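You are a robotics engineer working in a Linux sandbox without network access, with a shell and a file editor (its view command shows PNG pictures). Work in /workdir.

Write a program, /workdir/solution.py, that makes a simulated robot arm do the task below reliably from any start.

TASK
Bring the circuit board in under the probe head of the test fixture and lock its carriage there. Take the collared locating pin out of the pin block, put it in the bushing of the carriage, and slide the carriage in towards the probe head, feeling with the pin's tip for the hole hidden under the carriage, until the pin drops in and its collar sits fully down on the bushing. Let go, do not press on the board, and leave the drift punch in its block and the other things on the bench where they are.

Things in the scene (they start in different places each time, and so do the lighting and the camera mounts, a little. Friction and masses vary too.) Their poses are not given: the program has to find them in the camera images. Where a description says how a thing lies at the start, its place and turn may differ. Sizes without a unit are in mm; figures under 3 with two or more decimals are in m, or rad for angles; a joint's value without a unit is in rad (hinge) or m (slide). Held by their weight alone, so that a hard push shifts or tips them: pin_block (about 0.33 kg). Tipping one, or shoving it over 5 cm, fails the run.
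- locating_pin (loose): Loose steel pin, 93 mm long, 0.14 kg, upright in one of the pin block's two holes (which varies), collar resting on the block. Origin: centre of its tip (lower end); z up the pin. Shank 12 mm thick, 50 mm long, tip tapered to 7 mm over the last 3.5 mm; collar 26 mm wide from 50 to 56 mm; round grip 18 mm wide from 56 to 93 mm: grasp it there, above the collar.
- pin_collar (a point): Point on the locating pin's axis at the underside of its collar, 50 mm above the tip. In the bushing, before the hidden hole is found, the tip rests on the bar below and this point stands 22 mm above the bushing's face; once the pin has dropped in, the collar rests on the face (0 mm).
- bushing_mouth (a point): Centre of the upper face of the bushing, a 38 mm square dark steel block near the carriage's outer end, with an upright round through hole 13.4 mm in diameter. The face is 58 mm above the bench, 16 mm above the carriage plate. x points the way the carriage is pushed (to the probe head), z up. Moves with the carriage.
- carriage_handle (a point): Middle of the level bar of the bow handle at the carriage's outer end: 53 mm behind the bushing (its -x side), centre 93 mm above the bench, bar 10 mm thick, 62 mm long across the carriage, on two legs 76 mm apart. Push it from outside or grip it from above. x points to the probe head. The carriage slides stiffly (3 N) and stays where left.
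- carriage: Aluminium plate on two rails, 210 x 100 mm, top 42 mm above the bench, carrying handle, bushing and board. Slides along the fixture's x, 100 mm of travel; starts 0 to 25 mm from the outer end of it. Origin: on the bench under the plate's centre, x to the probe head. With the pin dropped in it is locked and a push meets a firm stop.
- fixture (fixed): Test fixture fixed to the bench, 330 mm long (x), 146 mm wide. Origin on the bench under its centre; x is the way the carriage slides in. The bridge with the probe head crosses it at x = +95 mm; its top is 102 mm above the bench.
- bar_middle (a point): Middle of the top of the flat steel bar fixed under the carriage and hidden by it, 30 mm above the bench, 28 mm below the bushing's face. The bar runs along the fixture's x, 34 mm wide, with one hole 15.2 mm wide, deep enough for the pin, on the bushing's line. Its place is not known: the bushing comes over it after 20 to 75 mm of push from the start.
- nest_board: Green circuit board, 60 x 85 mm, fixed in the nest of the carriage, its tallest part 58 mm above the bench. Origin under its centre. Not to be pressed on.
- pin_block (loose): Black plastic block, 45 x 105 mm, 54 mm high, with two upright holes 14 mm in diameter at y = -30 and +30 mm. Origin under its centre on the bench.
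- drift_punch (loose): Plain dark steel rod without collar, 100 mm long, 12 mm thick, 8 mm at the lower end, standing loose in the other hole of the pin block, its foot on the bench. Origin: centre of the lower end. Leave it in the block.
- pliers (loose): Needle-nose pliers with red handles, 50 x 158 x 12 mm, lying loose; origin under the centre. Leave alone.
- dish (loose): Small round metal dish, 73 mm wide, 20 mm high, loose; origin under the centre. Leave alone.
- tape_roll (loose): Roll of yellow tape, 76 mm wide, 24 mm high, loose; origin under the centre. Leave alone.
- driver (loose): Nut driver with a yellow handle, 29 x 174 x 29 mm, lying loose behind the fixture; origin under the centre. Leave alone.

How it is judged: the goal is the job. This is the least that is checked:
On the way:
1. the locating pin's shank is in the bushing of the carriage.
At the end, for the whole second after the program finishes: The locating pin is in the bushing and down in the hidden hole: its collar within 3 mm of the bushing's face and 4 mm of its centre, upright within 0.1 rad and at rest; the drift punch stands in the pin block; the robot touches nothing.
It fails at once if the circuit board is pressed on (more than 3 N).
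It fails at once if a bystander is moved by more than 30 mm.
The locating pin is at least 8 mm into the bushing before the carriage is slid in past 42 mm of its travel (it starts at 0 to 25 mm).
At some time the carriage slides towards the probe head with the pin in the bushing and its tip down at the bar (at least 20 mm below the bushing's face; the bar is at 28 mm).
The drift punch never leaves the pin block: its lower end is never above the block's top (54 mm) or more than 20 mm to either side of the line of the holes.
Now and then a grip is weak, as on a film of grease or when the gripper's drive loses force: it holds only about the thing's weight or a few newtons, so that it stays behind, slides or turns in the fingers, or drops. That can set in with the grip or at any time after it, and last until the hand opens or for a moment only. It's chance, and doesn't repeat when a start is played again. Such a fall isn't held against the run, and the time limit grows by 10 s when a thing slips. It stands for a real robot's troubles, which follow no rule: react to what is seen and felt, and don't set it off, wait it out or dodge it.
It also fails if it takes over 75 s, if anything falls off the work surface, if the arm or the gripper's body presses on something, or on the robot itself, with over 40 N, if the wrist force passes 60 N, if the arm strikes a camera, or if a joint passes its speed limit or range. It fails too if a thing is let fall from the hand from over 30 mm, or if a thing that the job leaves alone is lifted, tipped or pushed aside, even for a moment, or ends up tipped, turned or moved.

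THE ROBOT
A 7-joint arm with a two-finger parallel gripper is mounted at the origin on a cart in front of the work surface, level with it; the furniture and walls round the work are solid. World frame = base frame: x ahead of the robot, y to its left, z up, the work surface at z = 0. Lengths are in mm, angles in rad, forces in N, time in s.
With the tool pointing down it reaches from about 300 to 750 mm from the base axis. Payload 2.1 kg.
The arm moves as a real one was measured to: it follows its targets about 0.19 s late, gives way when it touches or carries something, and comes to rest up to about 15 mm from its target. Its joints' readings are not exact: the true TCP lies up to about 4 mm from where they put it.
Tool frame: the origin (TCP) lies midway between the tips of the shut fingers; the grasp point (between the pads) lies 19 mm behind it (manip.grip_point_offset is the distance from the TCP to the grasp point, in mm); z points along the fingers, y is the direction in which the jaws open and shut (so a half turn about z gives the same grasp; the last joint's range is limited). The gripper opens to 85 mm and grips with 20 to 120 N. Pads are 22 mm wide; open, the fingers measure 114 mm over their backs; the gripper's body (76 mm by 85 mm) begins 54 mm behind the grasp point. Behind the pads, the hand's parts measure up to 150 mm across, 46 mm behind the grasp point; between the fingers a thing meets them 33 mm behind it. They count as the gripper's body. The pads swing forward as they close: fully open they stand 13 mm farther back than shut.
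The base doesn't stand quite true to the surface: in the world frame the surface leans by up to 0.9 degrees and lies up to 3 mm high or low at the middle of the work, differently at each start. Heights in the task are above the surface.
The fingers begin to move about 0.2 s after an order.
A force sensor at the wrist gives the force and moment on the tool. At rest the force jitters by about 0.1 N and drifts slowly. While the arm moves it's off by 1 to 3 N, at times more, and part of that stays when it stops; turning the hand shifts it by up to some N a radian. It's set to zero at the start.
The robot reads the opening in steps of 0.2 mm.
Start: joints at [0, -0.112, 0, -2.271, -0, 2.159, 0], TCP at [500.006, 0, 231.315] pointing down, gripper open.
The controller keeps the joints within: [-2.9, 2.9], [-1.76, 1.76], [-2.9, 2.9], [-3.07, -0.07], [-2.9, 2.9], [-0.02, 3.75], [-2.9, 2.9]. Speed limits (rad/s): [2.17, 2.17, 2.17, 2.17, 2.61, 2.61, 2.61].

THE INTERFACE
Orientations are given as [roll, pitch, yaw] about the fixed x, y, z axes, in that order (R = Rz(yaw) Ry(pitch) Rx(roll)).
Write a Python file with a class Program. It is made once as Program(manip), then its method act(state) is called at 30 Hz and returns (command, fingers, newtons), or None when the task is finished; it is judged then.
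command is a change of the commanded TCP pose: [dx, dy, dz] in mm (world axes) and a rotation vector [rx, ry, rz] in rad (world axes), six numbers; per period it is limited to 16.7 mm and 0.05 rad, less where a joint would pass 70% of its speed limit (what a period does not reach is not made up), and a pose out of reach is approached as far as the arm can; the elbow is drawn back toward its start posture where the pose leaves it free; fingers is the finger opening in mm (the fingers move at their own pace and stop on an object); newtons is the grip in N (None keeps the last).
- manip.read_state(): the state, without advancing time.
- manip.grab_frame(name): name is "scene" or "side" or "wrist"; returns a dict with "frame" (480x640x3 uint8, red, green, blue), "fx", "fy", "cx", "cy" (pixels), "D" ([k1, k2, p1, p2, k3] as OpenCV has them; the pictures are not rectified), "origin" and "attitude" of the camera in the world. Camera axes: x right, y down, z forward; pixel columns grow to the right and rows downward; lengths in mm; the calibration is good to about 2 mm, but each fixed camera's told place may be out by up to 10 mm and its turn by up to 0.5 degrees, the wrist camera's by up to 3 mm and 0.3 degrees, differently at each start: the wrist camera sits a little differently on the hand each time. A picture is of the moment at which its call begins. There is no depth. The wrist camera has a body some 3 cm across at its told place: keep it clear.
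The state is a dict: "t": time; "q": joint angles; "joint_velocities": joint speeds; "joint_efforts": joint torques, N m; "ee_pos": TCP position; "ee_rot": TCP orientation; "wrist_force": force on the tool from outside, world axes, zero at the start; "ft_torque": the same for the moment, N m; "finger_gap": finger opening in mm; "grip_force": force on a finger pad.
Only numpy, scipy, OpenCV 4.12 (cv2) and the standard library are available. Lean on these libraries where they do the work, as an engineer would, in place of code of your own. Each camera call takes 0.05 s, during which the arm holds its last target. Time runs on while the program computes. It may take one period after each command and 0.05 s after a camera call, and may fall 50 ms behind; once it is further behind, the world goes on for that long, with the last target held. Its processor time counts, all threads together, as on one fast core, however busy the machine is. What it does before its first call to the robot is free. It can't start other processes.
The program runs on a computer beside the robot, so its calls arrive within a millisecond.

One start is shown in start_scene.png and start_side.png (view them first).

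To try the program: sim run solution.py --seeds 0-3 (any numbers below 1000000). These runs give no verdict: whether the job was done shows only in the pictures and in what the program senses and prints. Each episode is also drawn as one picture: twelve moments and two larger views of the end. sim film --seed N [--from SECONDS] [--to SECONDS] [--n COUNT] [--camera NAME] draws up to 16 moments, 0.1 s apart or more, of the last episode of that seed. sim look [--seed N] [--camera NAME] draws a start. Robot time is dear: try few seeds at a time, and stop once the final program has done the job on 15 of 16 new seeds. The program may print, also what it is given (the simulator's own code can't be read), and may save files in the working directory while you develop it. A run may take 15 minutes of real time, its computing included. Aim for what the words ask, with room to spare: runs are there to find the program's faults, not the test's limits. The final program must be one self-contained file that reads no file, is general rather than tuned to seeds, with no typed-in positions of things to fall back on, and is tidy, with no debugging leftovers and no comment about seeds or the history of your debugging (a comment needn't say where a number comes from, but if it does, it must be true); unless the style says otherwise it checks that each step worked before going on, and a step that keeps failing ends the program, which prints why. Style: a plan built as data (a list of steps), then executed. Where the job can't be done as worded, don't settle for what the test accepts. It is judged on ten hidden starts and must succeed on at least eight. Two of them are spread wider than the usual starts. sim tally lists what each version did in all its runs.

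View /workdir/start_scene.png

View /workdir/start_side.png

```bash
cd /workdir; ls -la; sim --help; sim run --help; sim look --help; sim film --help; nproc; python3 -c "import cv2,scipy;print(cv2.__version__,scipy.__version__)"
```

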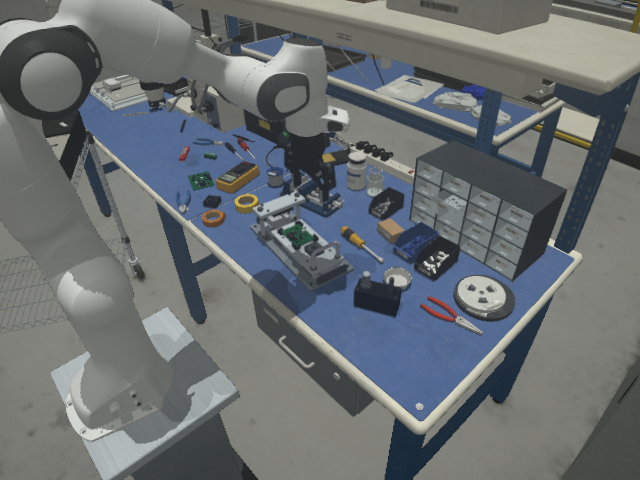

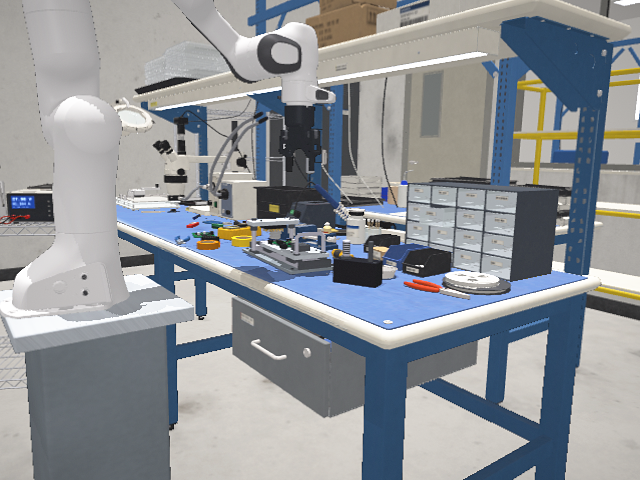

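```text
total 820
drwxr-xr-x  3 agent agent   4096 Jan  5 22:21 .
drwxr-xr-x 23 root  root    4096 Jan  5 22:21 ..
drwxr-xr-x  2 agent agent   4096 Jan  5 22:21 pics
-rw-r--r--  1 agent agent 398373 Jan  1  1970 start_scene.png
-rw-r--r--  1 agent agent 424953 Jan  1  1970 start_side.png
usage: sim [-h] {run,look,film,tally} ...

positional arguments:
  {run,look,film,tally}

options:
  -h, --help            show this help message and exit
usage: sim run [-h] [--seeds SEEDS] [--film] program

positional arguments:
  program

options:
  -h, --help     show this help message and exit
  --seeds SEEDS
  --film
usage: sim look [-h] [--seed SEED] [--camera CAMERA]

options:
  -h, --help       show this help message and exit
  --seed SEED
  --camera CAMERA
usage: sim film [-h] [--seed SEED] [--from START] [--to STOP] [--n N]
                [--camera CAMERA]

options:
  -h, --help       show this help message and exit
  --seed SEED
  --from START
  --to STOP
  --n N
  --camera CAMERA
4
4.12.0 1.16.1
```

```bash
cd /workdir; for s in 0 1 2 3 4 5; do sim look --seed $s --camera wrist; sim look --seed $s --camera scene; done; sim look --seed 0; ls pics; python3 -c "import matplotlib, PIL"
```

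```text
picture: /workdir/pics/look_1.png
picture: /workdir/pics/look_2.png
picture: /workdir/pics/look_3.png
picture: /workdir/pics/look_4.png
picture: /workdir/pics/look_5.png
picture: /workdir/pics/look_6.png
picture: /workdir/pics/look_7.png
picture: /workdir/pics/look_8.png
picture: /workdir/pics/look_9.png
picture: /workdir/pics/look_10.png
picture: /workdir/pics/look_11.png
picture: /workdir/pics/look_12.png
picture: /workdir/pics/look_13.png
look_1.png
look_10.png
look_11.png
look_12.png
look_13.png
look_2.png
look_3.png
look_4.png
look_5.png
look_6.png
look_7.png
look_8.png
look_9.png
Traceback (most recent call last):
  File "<string>", line 1, in <module>
    import matplotlib, PIL
ModuleNotFoundError: No module named 'matplotlib'
```

```bash
cd /workdir; cat > mont.py <<'E'
import cv2,numpy as np,sys
def mont(ims,c,out):
    ims=[cv2.imread(i) if isinstance(i,str) else i for i in ims]
    while len(ims)%c: ims.append(ims[0]*0)
    cv2.imwrite(out,np.vstack([np.hstack(ims[i:i+c]) for i in range(0,len(ims),c)]))
if __name__=="__main__": mont(sys.argv[3:],int(sys.argv[2]),sys.argv[1])
E
python3 mont.py a.png 3 pics/look_{1,3,5,7,9,11}.png;python3 mont.py b.png 3 pics/look_{2,4,6,8,10,12}.png
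```

View /workdir/a.png

View /workdir/b.png

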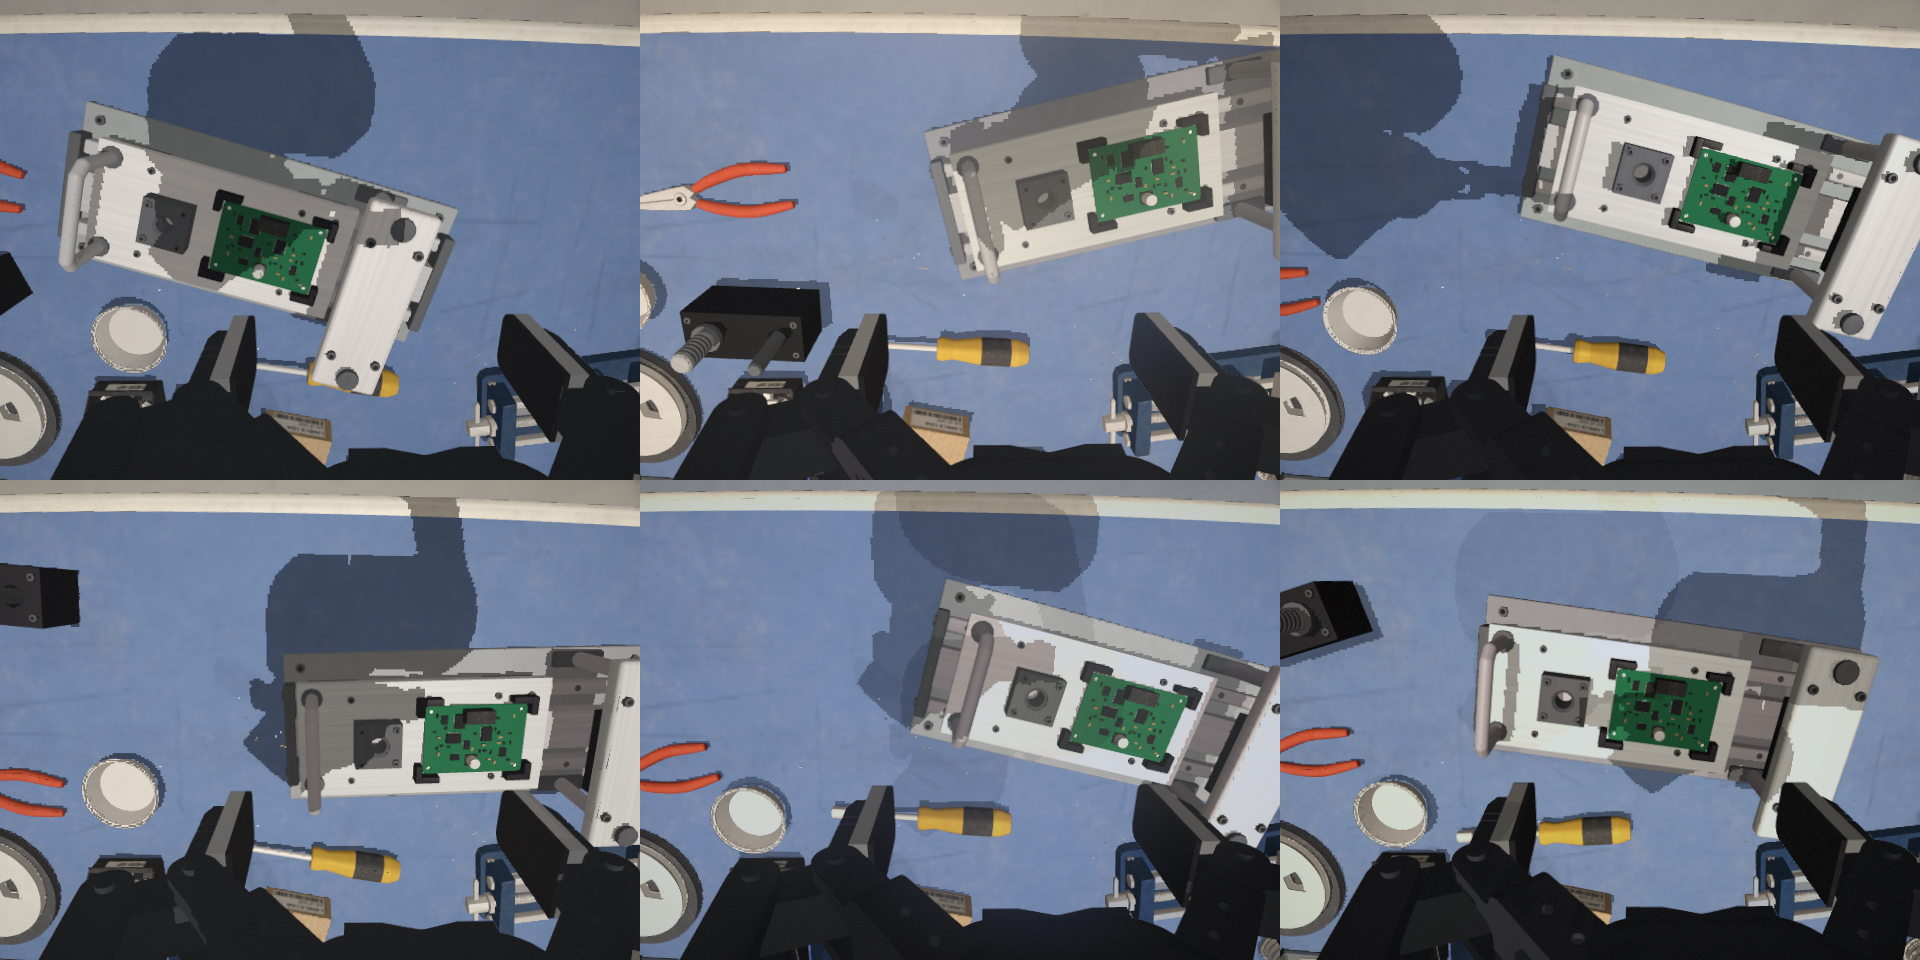

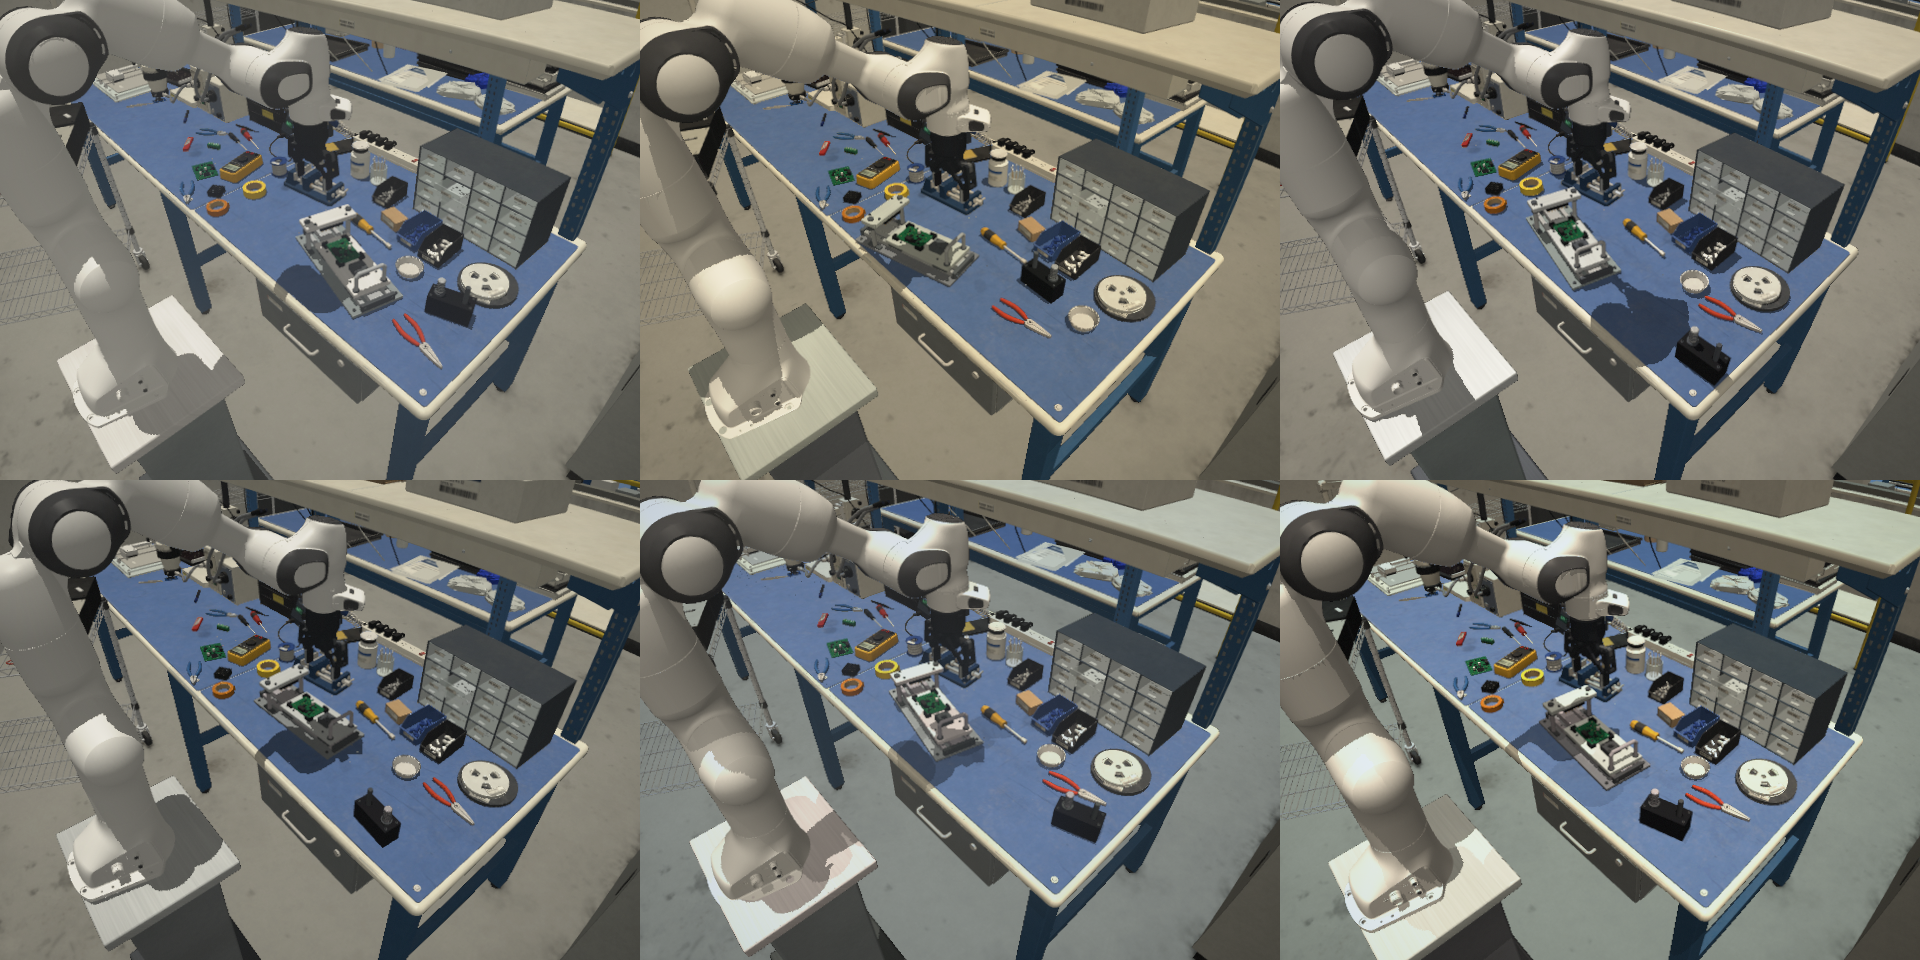

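```bash
cd /workdir; mkdir -p d; cat > ex1.py <<'E'
import numpy as np, pickle, time
from scipy.spatial.transform import Rotation as Rot
np.set_printoptions(precision=3,suppress=True,linewidth=200)
class Program:
    def __init__(s,m):
        s.m=m; s.g=s.run(); s.st=m.read_state(); s.cmd=np.array(s.st['ee_pos'],float); s.log=[]; s.fr=[]
        print(s.st, m.grip_point_offset)
    def act(s,st):
        s.st=st; s.log.append((dict(st),s.cmd.copy()))
        return next(s.g,None)
    def go(s,p,T,f=85,hold=1.2):
        a=s.cmd.copy(); n=int(T*30)
        for i in range(1,n+1+int(hold*30)):
            u=min(1,i/n); u=u**3*(10-15*u+6*u*u)
            q=a+(np.array(p)-a)*u; d=q-s.cmd; s.cmd=q
            yield (list(d)+[0,0,0],f,40)
        print(s.st['t'],s.cmd,np.array(s.st['ee_pos'])-s.cmd,np.array(s.st['ee_rot']),np.array(s.st['wrist_force']))
    def snap(s,n='wrist'):
        st=s.m.read_state(); f=s.m.grab_frame(n); s.fr.append((n,st,f))
    def run(s):
        for n in('scene','side','wrist'):
            s.snap(n); print({k:v for k,v in s.fr[-1][2].items() if k!='frame'})
        for p in [(500,-150,230),(500,-300,230),(540,-250,170),(560,-250,140),(450,0,200),(450,0,140)]:
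            yield from s.go(p,1.3); s.snap()
        for p,T in [((470,0,140),3),((450,0,140),3),((450,20,140),3),((450,0,140),3),((450,0,160),3),((450,0,140),3)]:
            yield from s.go(p,T,18,0.6); s.snap()
        pickle.dump((s.log,s.fr),open('d/ex1.pkl','wb'))
E
sim run ex1.py --seeds 1
```

```text
seed 1: ran (38.65 s)
  peaks (forces smoothed over 0.04 s; joint_speed as a share of its limit): {'wrist_N': 1.77, 'joint_speed': 0.36}
  printed:
    {'t': 0.0, 'q': array([ 0.   , -0.111,  0.   , -2.271,  0.   ,  2.159, -0.   ]), 'joint_velocities': array([-0.001,  0.   ,  0.001,  0.   ,  0.   ,  0.001,  0.   ]), 'joint_efforts': array([ -0.002, -25.899,  -0.088,  22.641,   0.597,   2.51 ,   0.048]), 'ee_pos': array([499.966,   0.006, 230.982]), 'ee_rot': array([-3.142,  0.001,  0.   ]), 'wrist_force': array([0., 0., 0.]), 'ft_torque': array([ 0.003, -0.006,  0.002]), 'grip_force': 0.0, 'finger_gap': 85.376} 18.700000000000003
    {'fx': 446.64734632553325, 'fy': 446.64734632553325, 'cx': 330.0076157586914, 'cy': 235.9200554802043, 'D': array([-0.105,  0.   ,  0.   ,  0.   ,  0.   ]), 'origin': array([ -30.848, -662.536,  819.15 ]), 'attitude': array([-2.263,  0.012, -0.738])}
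    {'fx': 507.6576663060511, 'fy': 507.6576663060511, 'cx': 318.9431599119202, 'cy': 237.47618728060874, 'D': array([0.014, 0.   , 0.   , 0.   , 0.   ]), 'origin': array([ -220.458, -1056.96 ,   314.433]), 'attitude': array([-1.764,  0.021, -0.64 ])}
    {'fx': 421.1175817806562, 'fy': 421.1175817806562, 'cx': 314.85218770356886, 'cy': 233.96231439175756, 'D': array([-0.047,  0.   ,  0.   ,  0.   ,  0.   ]), 'origin': array([422.679, -19.5  , 373.576]), 'attitude': array([ 2.838, -0.001,  1.57 ])}
    2.65 [ 500. -150.  230.] [-4.373  4.077 -2.035] [-3.136 -0.001 -0.017] [-0.072  0.251  0.004]
    5.2 [ 500. -300.  230.] [-2.494  0.302 -2.881] [ 3.124 -0.004 -0.01 ] [-0.099  0.144 -0.007]
    7.75 [ 540. -250.  170.] [-5.429 -0.104 -0.883] [-3.141  0.014  0.015] [ 0.071 -0.072  0.257]
    10.3 [ 560. -250.  140.] [-7.969  0.96  -0.307] [-3.14   0.011  0.014] [-0.021  0.083  0.102]
    12.85 [450.   0. 200.] [ 4.499 -2.402 -2.659] [ 3.137 -0.002  0.014] [0.102 0.179 0.276]
    15.4 [450.   0. 140.] [-2.061  0.8    0.927] [-3.131  0.013  0.008] [0.064 0.072 0.042]
    19.05 [470.   0. 140.] [-6.565  1.319 -0.351] [-3.128  0.005  0.007] [-0.082  0.062  0.072]
    22.7 [450.   0. 140.] [ 2.062  1.226 -3.624] [-3.128  0.016  0.007] [0.159 0.013 0.017]
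    26.35 [450.  20. 140.] [ 1.645 -0.144 -3.629] [-3.129  0.017  0.006] [ 0.24  -0.093  0.021]
    30.0 [450.   0. 140.] [ 2.04   5.138 -3.619] [-3.133  0.016 -0.018] [ 0.149  0.294 -0.031]
    33.65 [450.   0. 160.] [ 4.079  4.474 -5.776] [-3.132 -0.005 -0.019] [-0.07   0.051  0.028]
    37.3 [450.   0. 140.] [-1.922  4.053  1.872] [-3.132  0.012 -0.019] [ 0.001 -0.057  0.225]
seed 1 drawn, picture: /workdir/pics/film_1_1.png
1 run
```

```bash
cd /workdir; cat > plot.py <<'E'
import cv2,numpy as np
def plot(t,rows,out,W=1800,H=230):
    ims=[]
    t=np.asarray(t)
    for name,Y in rows:
        Y=np.asarray(Y,float).reshape(len(t),-1); im=np.full((H,W,3),255,np.uint8)
        lo,hi=Y.min(),Y.max()+1e-6
        X=(60+(t-t[0])/(t[-1]-t[0])*(W-70))
        for s in range(int(np.ceil(t[0])),int(t[-1])+1):
            x=int(np.interp(s,t,X)); cv2.line(im,(x,0),(x,H),(225,)*3); cv2.putText(im,str(s),(x,H-2),0,.35,(0,0,0))
        for v in np.linspace(lo,hi,5):
            y=int(H-15-(v-lo)/(hi-lo)*(H-30)); cv2.line(im,(60,y),(W,y),(225,)*3); cv2.putText(im,'%.4g'%v,(0,y),0,.4,(0,0,0))
        for k in range(Y.shape[1]):
            cv2.polylines(im,[np.c_[X,H-15-(Y[:,k]-lo)/(hi-lo)*(H-30)].astype(np.int32)],False,[(0,0,255),(0,160,0),(255,0,0),(0,0,0),(200,0,200),(0,170,200),(200,170,0)][k],1,cv2.LINE_AA)
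        cv2.putText(im,name,(70,12),0,.5,(0,0,0)); ims.append(im)
    cv2.imwrite(out,np.vstack(ims))
E
python3 -c "
import pickle,numpy as np
from plot import *; from mont import *
L,F=pickle.load(open('d/ex1.pkl','rb'))
t=[s['t'] for s,c in L];P=np.array([s['ee_pos'] for s,c in L]);C=np.array([c for s,c in L])
plot(t,[('x',np.c_[P[:,0],C[:,0]]),('z',np.c_[P[:,2],C[:,2]]),('err',np.clip(P-C,-15,15)),('F',[s['wrist_force'] for s,c in L]),('gap',[s['finger_gap'] for s,c in L])],'a.png')
mont([f['frame'][...,::-1] for n,s,f in F[2:11]],3,'b.png')
"
```

View /workdir/a.png

View /workdir/b.png

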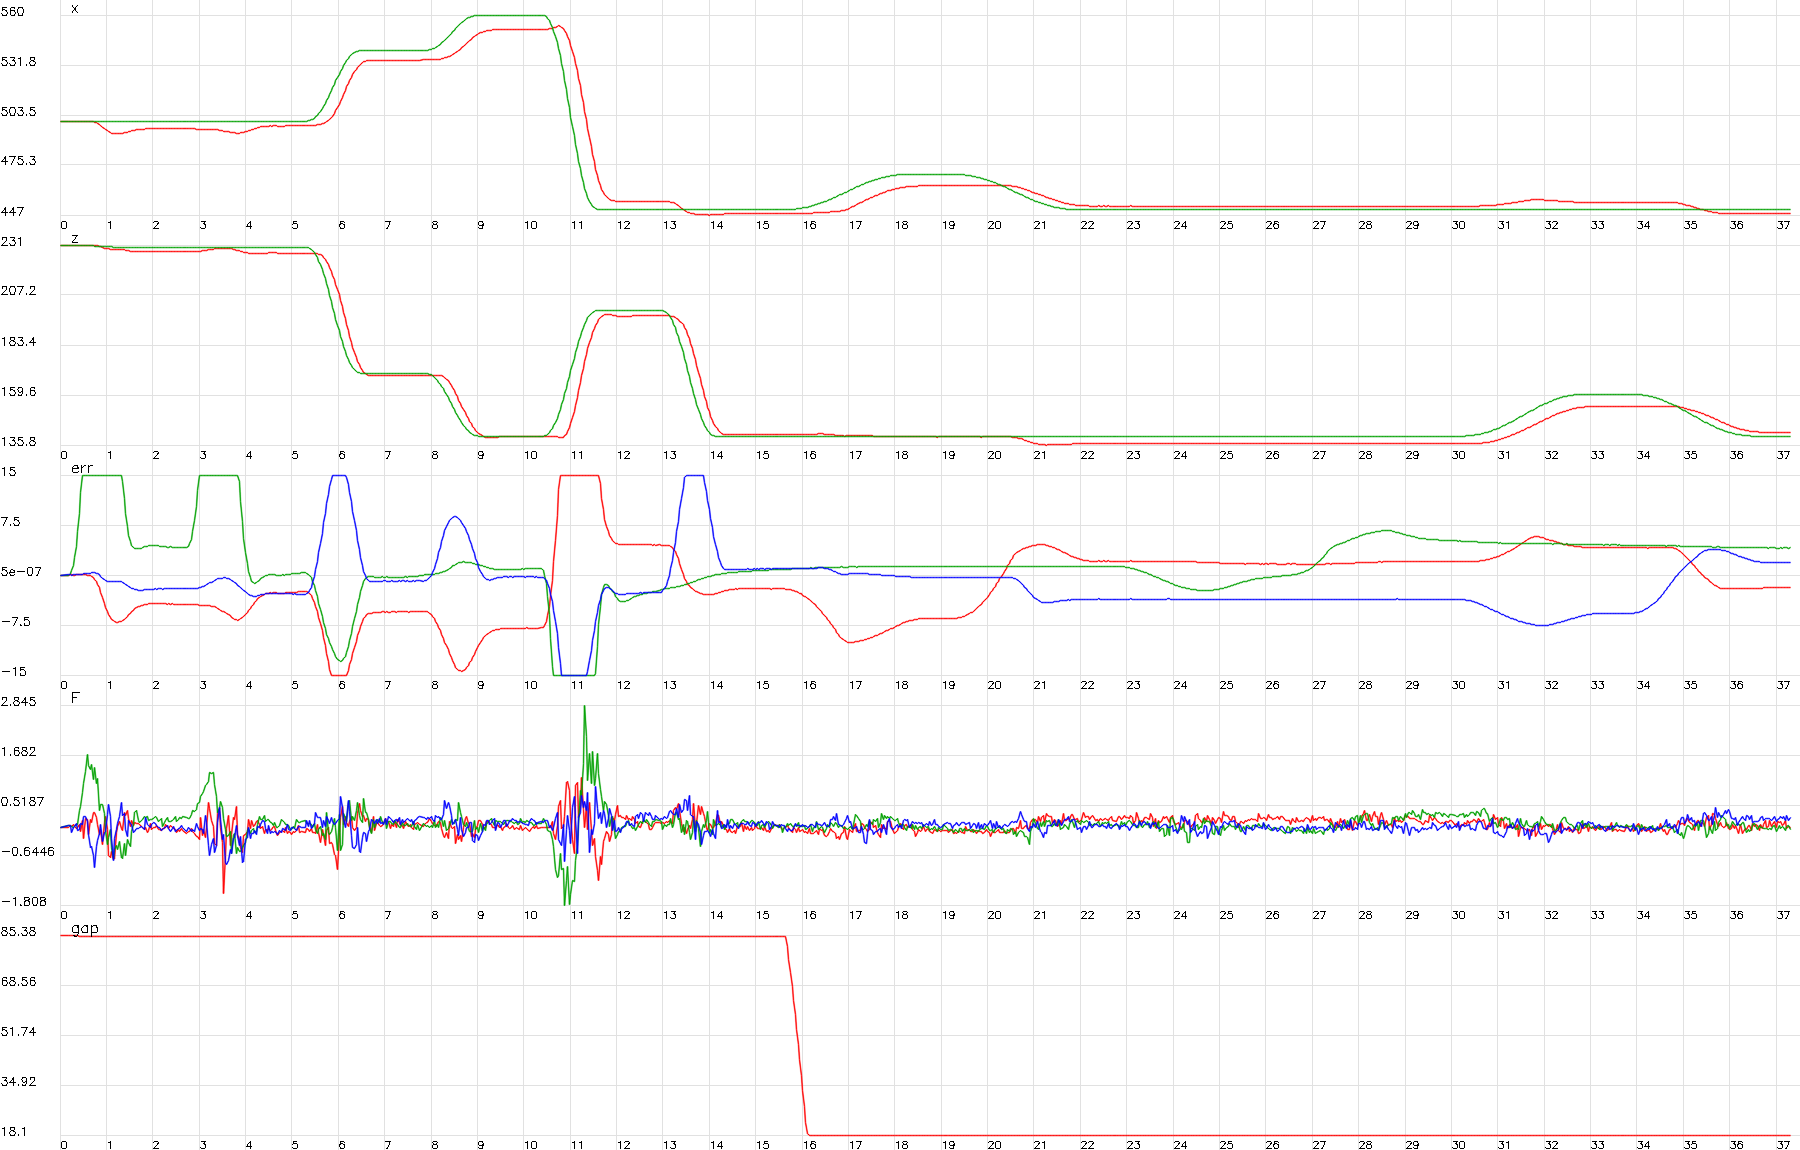

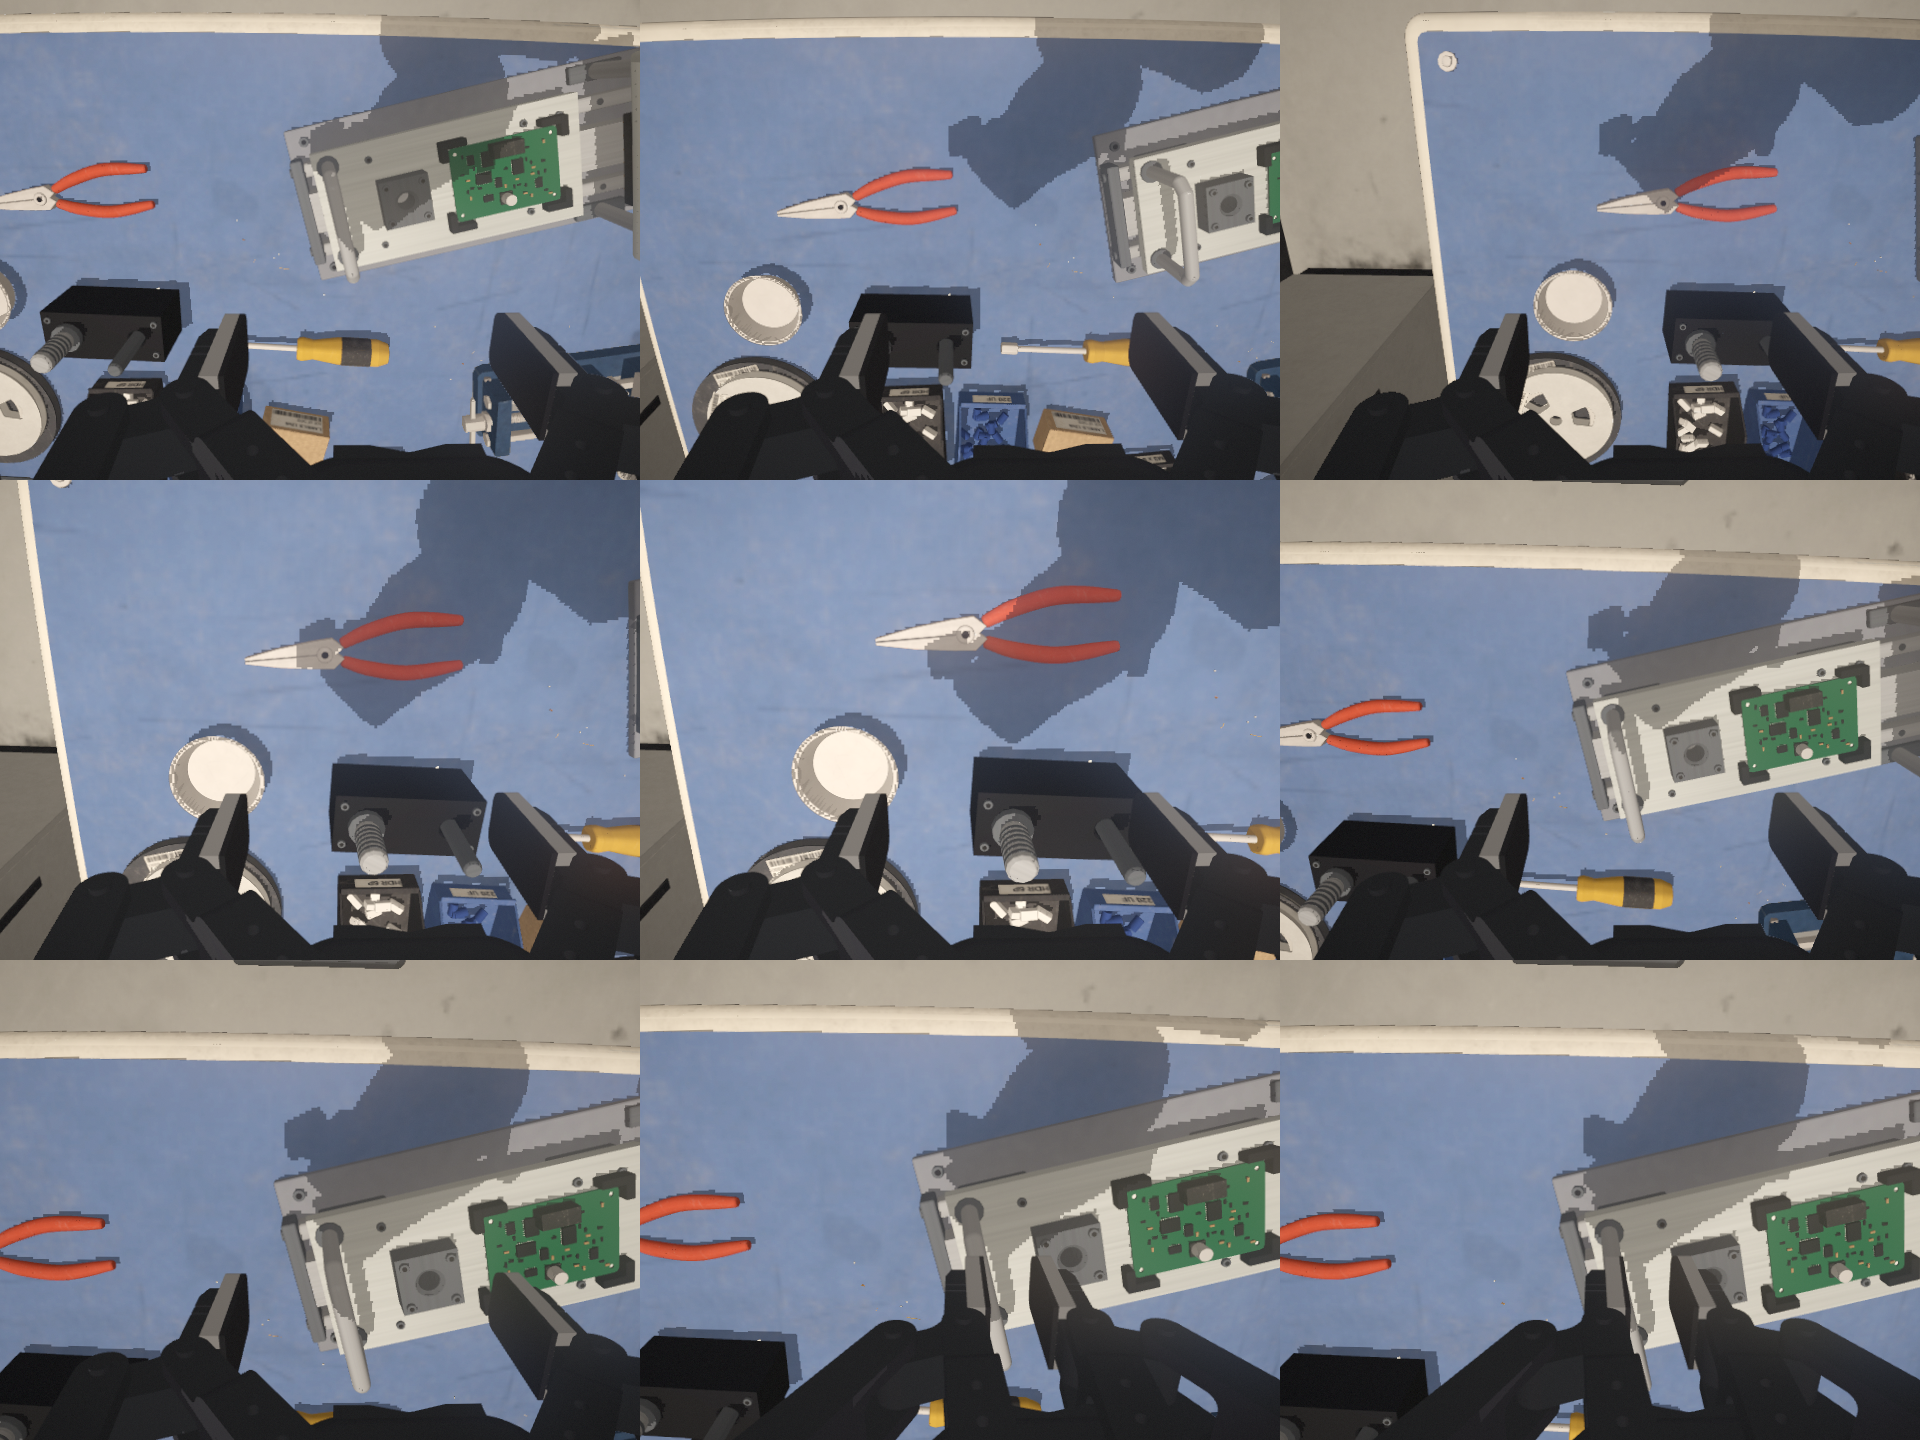

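```bash
cd /workdir; python3 -c "
import pickle,numpy as np
from mont import *
from scipy.spatial.transform import Rotation as R
np.set_printoptions(precision=4,suppress=True)
L,F=pickle.load(open('d/ex1.pkl','rb'))
for n,s,f in F[2:]:
  Rt=R.from_euler('xyz',s['ee_rot']);print(Rt.inv().apply(f['origin']-s['ee_pos']),(Rt.inv()*R.from_euler('xyz',f['attitude'])).as_euler('xyz'))
def c(i,x,y): return cv2.resize(F[i][2]['frame'][y:y+160,x:x+210,::-1],None,fx=3,fy=3,interpolation=cv2.INTER_CUBIC)
mont([c(8,300,240),c(8,430,200),c(6,320,260),c(2,130,290),c(2,430,290),c(9,250,260),c(2,360,110),c(2,0,260),c(7,360,180)],3,'a.png')
"
```

View /workdir/a.png

```text
[ -77.3816   19.5153 -142.5223] [-0.3044  0.0006 -1.5703]
[ -77.378    19.4841 -142.5362] [-0.3045  0.0006 -1.5703]
[ -77.3703   19.5025 -142.5508] [-0.3045  0.0005 -1.5703]
[ -77.3916   19.5084 -142.5097] [-0.3044  0.0006 -1.5702]
[ -77.37     19.4947 -142.5492] [-0.3045  0.0006 -1.5703]
[ -77.378    19.4876 -142.5386] [-0.3045  0.0006 -1.5703]
[ -77.3822   19.5123 -142.5321] [-0.3044  0.0006 -1.5702]
[ -77.3717   19.5116 -142.5288] [-0.3045  0.0006 -1.5702]
[ -77.3669   19.4826 -142.5312] [-0.3045  0.0006 -1.5703]
[ -77.3847   19.5201 -142.5373] [-0.3045  0.0006 -1.5702]
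[ -77.382    19.4958 -142.5271] [-0.3044  0.0006 -1.5703]
[ -77.3763   19.4942 -142.5232] [-0.3045  0.0006 -1.5702]
[ -77.376    19.5004 -142.5415] [-0.3045  0.0006 -1.5703]
```

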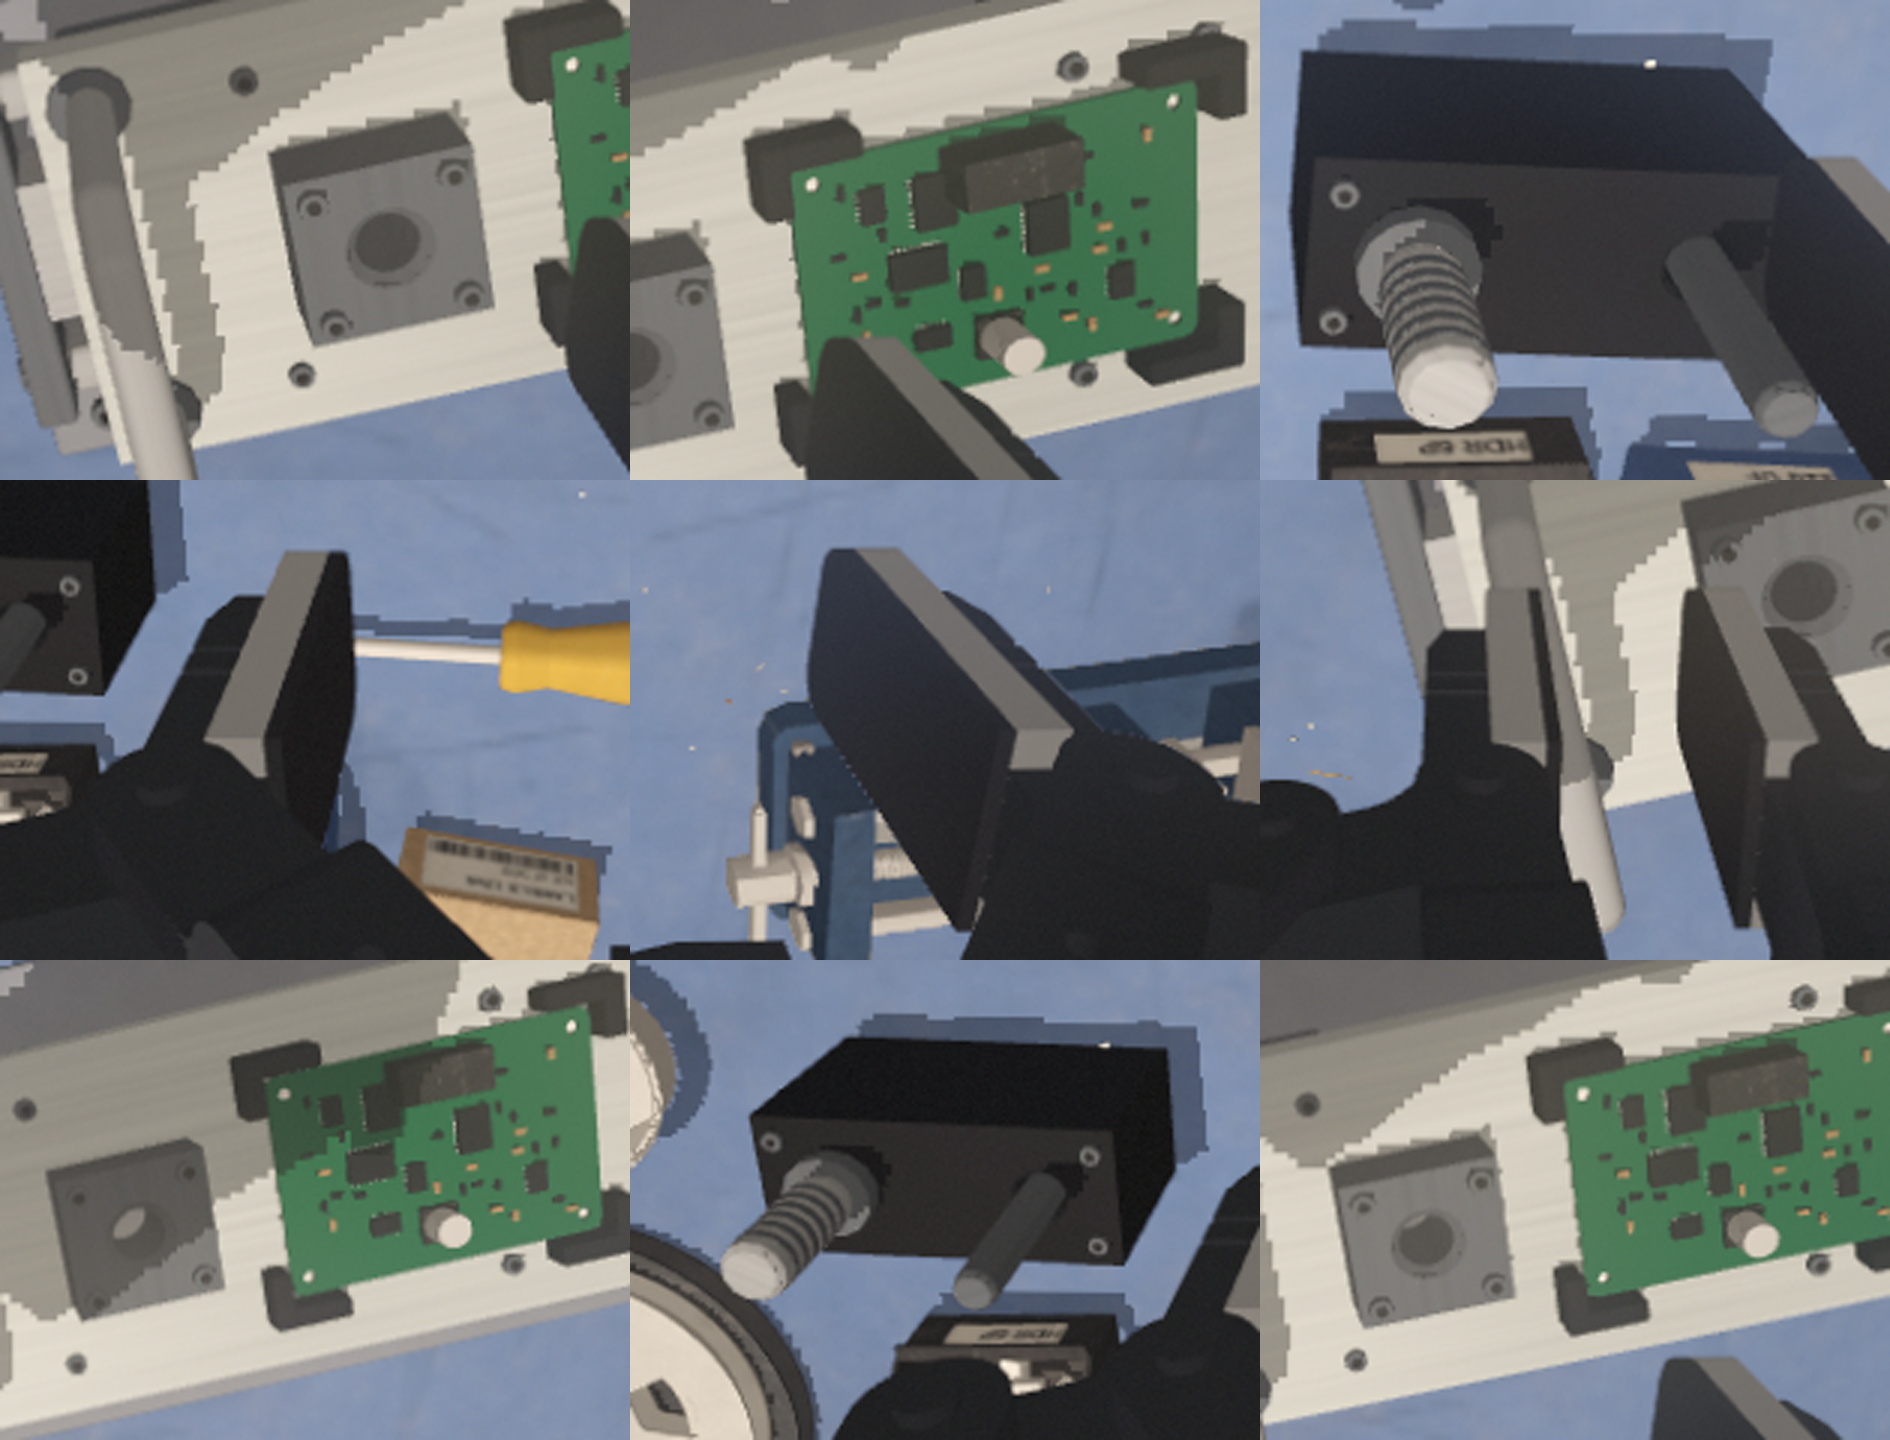

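```bash
cd /workdir; cat > ex2.py <<'E'
import pickle,time
class Program:
    def __init__(s,m): s.m=m
    def act(s,st):
        fr={n:s.m.grab_frame(n) for n in('wrist','scene','side')}
        k='%.3f'%fr['scene']['origin'][2]
        pickle.dump((st,fr),open('d/st_%s.pkl'%k,'wb')); w=fr['wrist']
        print(k,w['origin']-st['ee_pos'],w['attitude'],w['fx'],w['cx'],w['cy'],w['D'][0])
E
sim run ex2.py --seeds 0-15 | grep -v peaks | grep -v printed | grep -v drawn
```

```text
seed 0: ran (1.45 s)
    809.907 [-77.28227002 -19.50965106 142.57759117] [ 2.83772521e+00 -5.82897094e-04  1.57027223e+00] 421.1175817806562 314.85218770356886 233.96231439175756 -0.04730465486925599
seed 1: ran (1.45 s)
    819.150 [-77.28685644 -19.50620891 142.59301031] [ 2.83773605e+00 -5.82955544e-04  1.57027227e+00] 421.1175817806562 314.85218770356886 233.96231439175756 -0.04730465486925599
seed 2: ran (1.45 s)
    808.124 [-77.31125869 -19.53107273 142.5721649 ] [ 2.83772295e+00 -5.83034951e-04  1.57027226e+00] 421.1175817806562 314.85218770356886 233.96231439175756 -0.04730465486925599
seed 3: ran (1.45 s)
    807.737 [-77.29784936 -19.51451326 142.58228288] [ 2.83771428e+00 -5.83032932e-04  1.57027204e+00] 421.1175817806562 314.85218770356886 233.96231439175756 -0.04730465486925599
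seed 4: ran (1.45 s)
    846.662 [-77.29954906 -19.51466796 142.57441843] [ 2.83773247e+00 -5.82878582e-04  1.57027224e+00] 421.1175817806562 314.85218770356886 233.96231439175756 -0.04730465486925599
seed 5: ran (1.45 s)
    803.249 [-77.27367054 -19.51872933 142.58805619] [ 2.83772482e+00 -5.82946983e-04  1.57027204e+00] 421.1175817806562 314.85218770356886 233.96231439175756 -0.04730465486925599
seed 6: ran (1.45 s)
    844.402 [-77.300212   -19.48436812 142.5708851 ] [ 2.83773410e+00 -5.82837424e-04  1.57027237e+00] 421.1175817806562 314.85218770356886 233.96231439175756 -0.04730465486925599
seed 7: ran (1.45 s)
    796.088 [-77.26071193 -19.49407571 142.60890742] [ 2.83772046e+00 -5.83009217e-04  1.57027233e+00] 421.1175817806562 314.85218770356886 233.96231439175756 -0.04730465486925599
seed 8: ran (1.45 s)
    833.974 [-77.32058912 -19.49104415 142.55619547] [ 2.83772934e+00 -5.82833775e-04  1.57027234e+00] 421.1175817806562 314.85218770356886 233.96231439175756 -0.04730465486925599
seed 9: ran (1.45 s)
    820.156 [-77.32621694 -19.54069257 142.53170336] [ 2.83773406e+00 -5.82950694e-04  1.57027201e+00] 421.1175817806562 314.85218770356886 233.96231439175756 -0.04730465486925599
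seed 10: ran (1.45 s)
    814.581 [-77.29198518 -19.50988724 142.59280442] [ 2.83773346e+00 -5.82871842e-04  1.57027230e+00] 421.1175817806562 314.85218770356886 233.96231439175756 -0.04730465486925599
seed 11: ran (1.45 s)
    827.511 [-77.27800445 -19.5093188  142.59826669] [ 2.83772146e+00 -5.82876909e-04  1.57027238e+00] 421.1175817806562 314.85218770356886 233.96231439175756 -0.04730465486925599
seed 12: ran (1.45 s)
    824.564 [-77.29530217 -19.51726862 142.59075231] [ 2.83771900e+00 -5.82918675e-04  1.57027198e+00] 421.1175817806562 314.85218770356886 233.96231439175756 -0.04730465486925599
seed 13: ran (1.45 s)
    815.341 [-77.3010115  -19.52246463 142.55997605] [ 2.83773166e+00 -5.82863255e-04  1.57027217e+00] 421.1175817806562 314.85218770356886 233.96231439175756 -0.04730465486925599
seed 14: ran (1.45 s)
    808.466 [-77.29735226 -19.47513033 142.58722663] [ 2.83772101e+00 -5.82989895e-04  1.57027212e+00] 421.1175817806562 314.85218770356886 233.96231439175756 -0.04730465486925599
seed 15: ran (1.45 s)
    793.572 [-77.30648251 -19.4806742  142.57548647] [ 2.83772320e+00 -5.82891023e-04  1.57027217e+00] 421.1175817806562 314.85218770356886 233.96231439175756 -0.04730465486925599
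16 run
```

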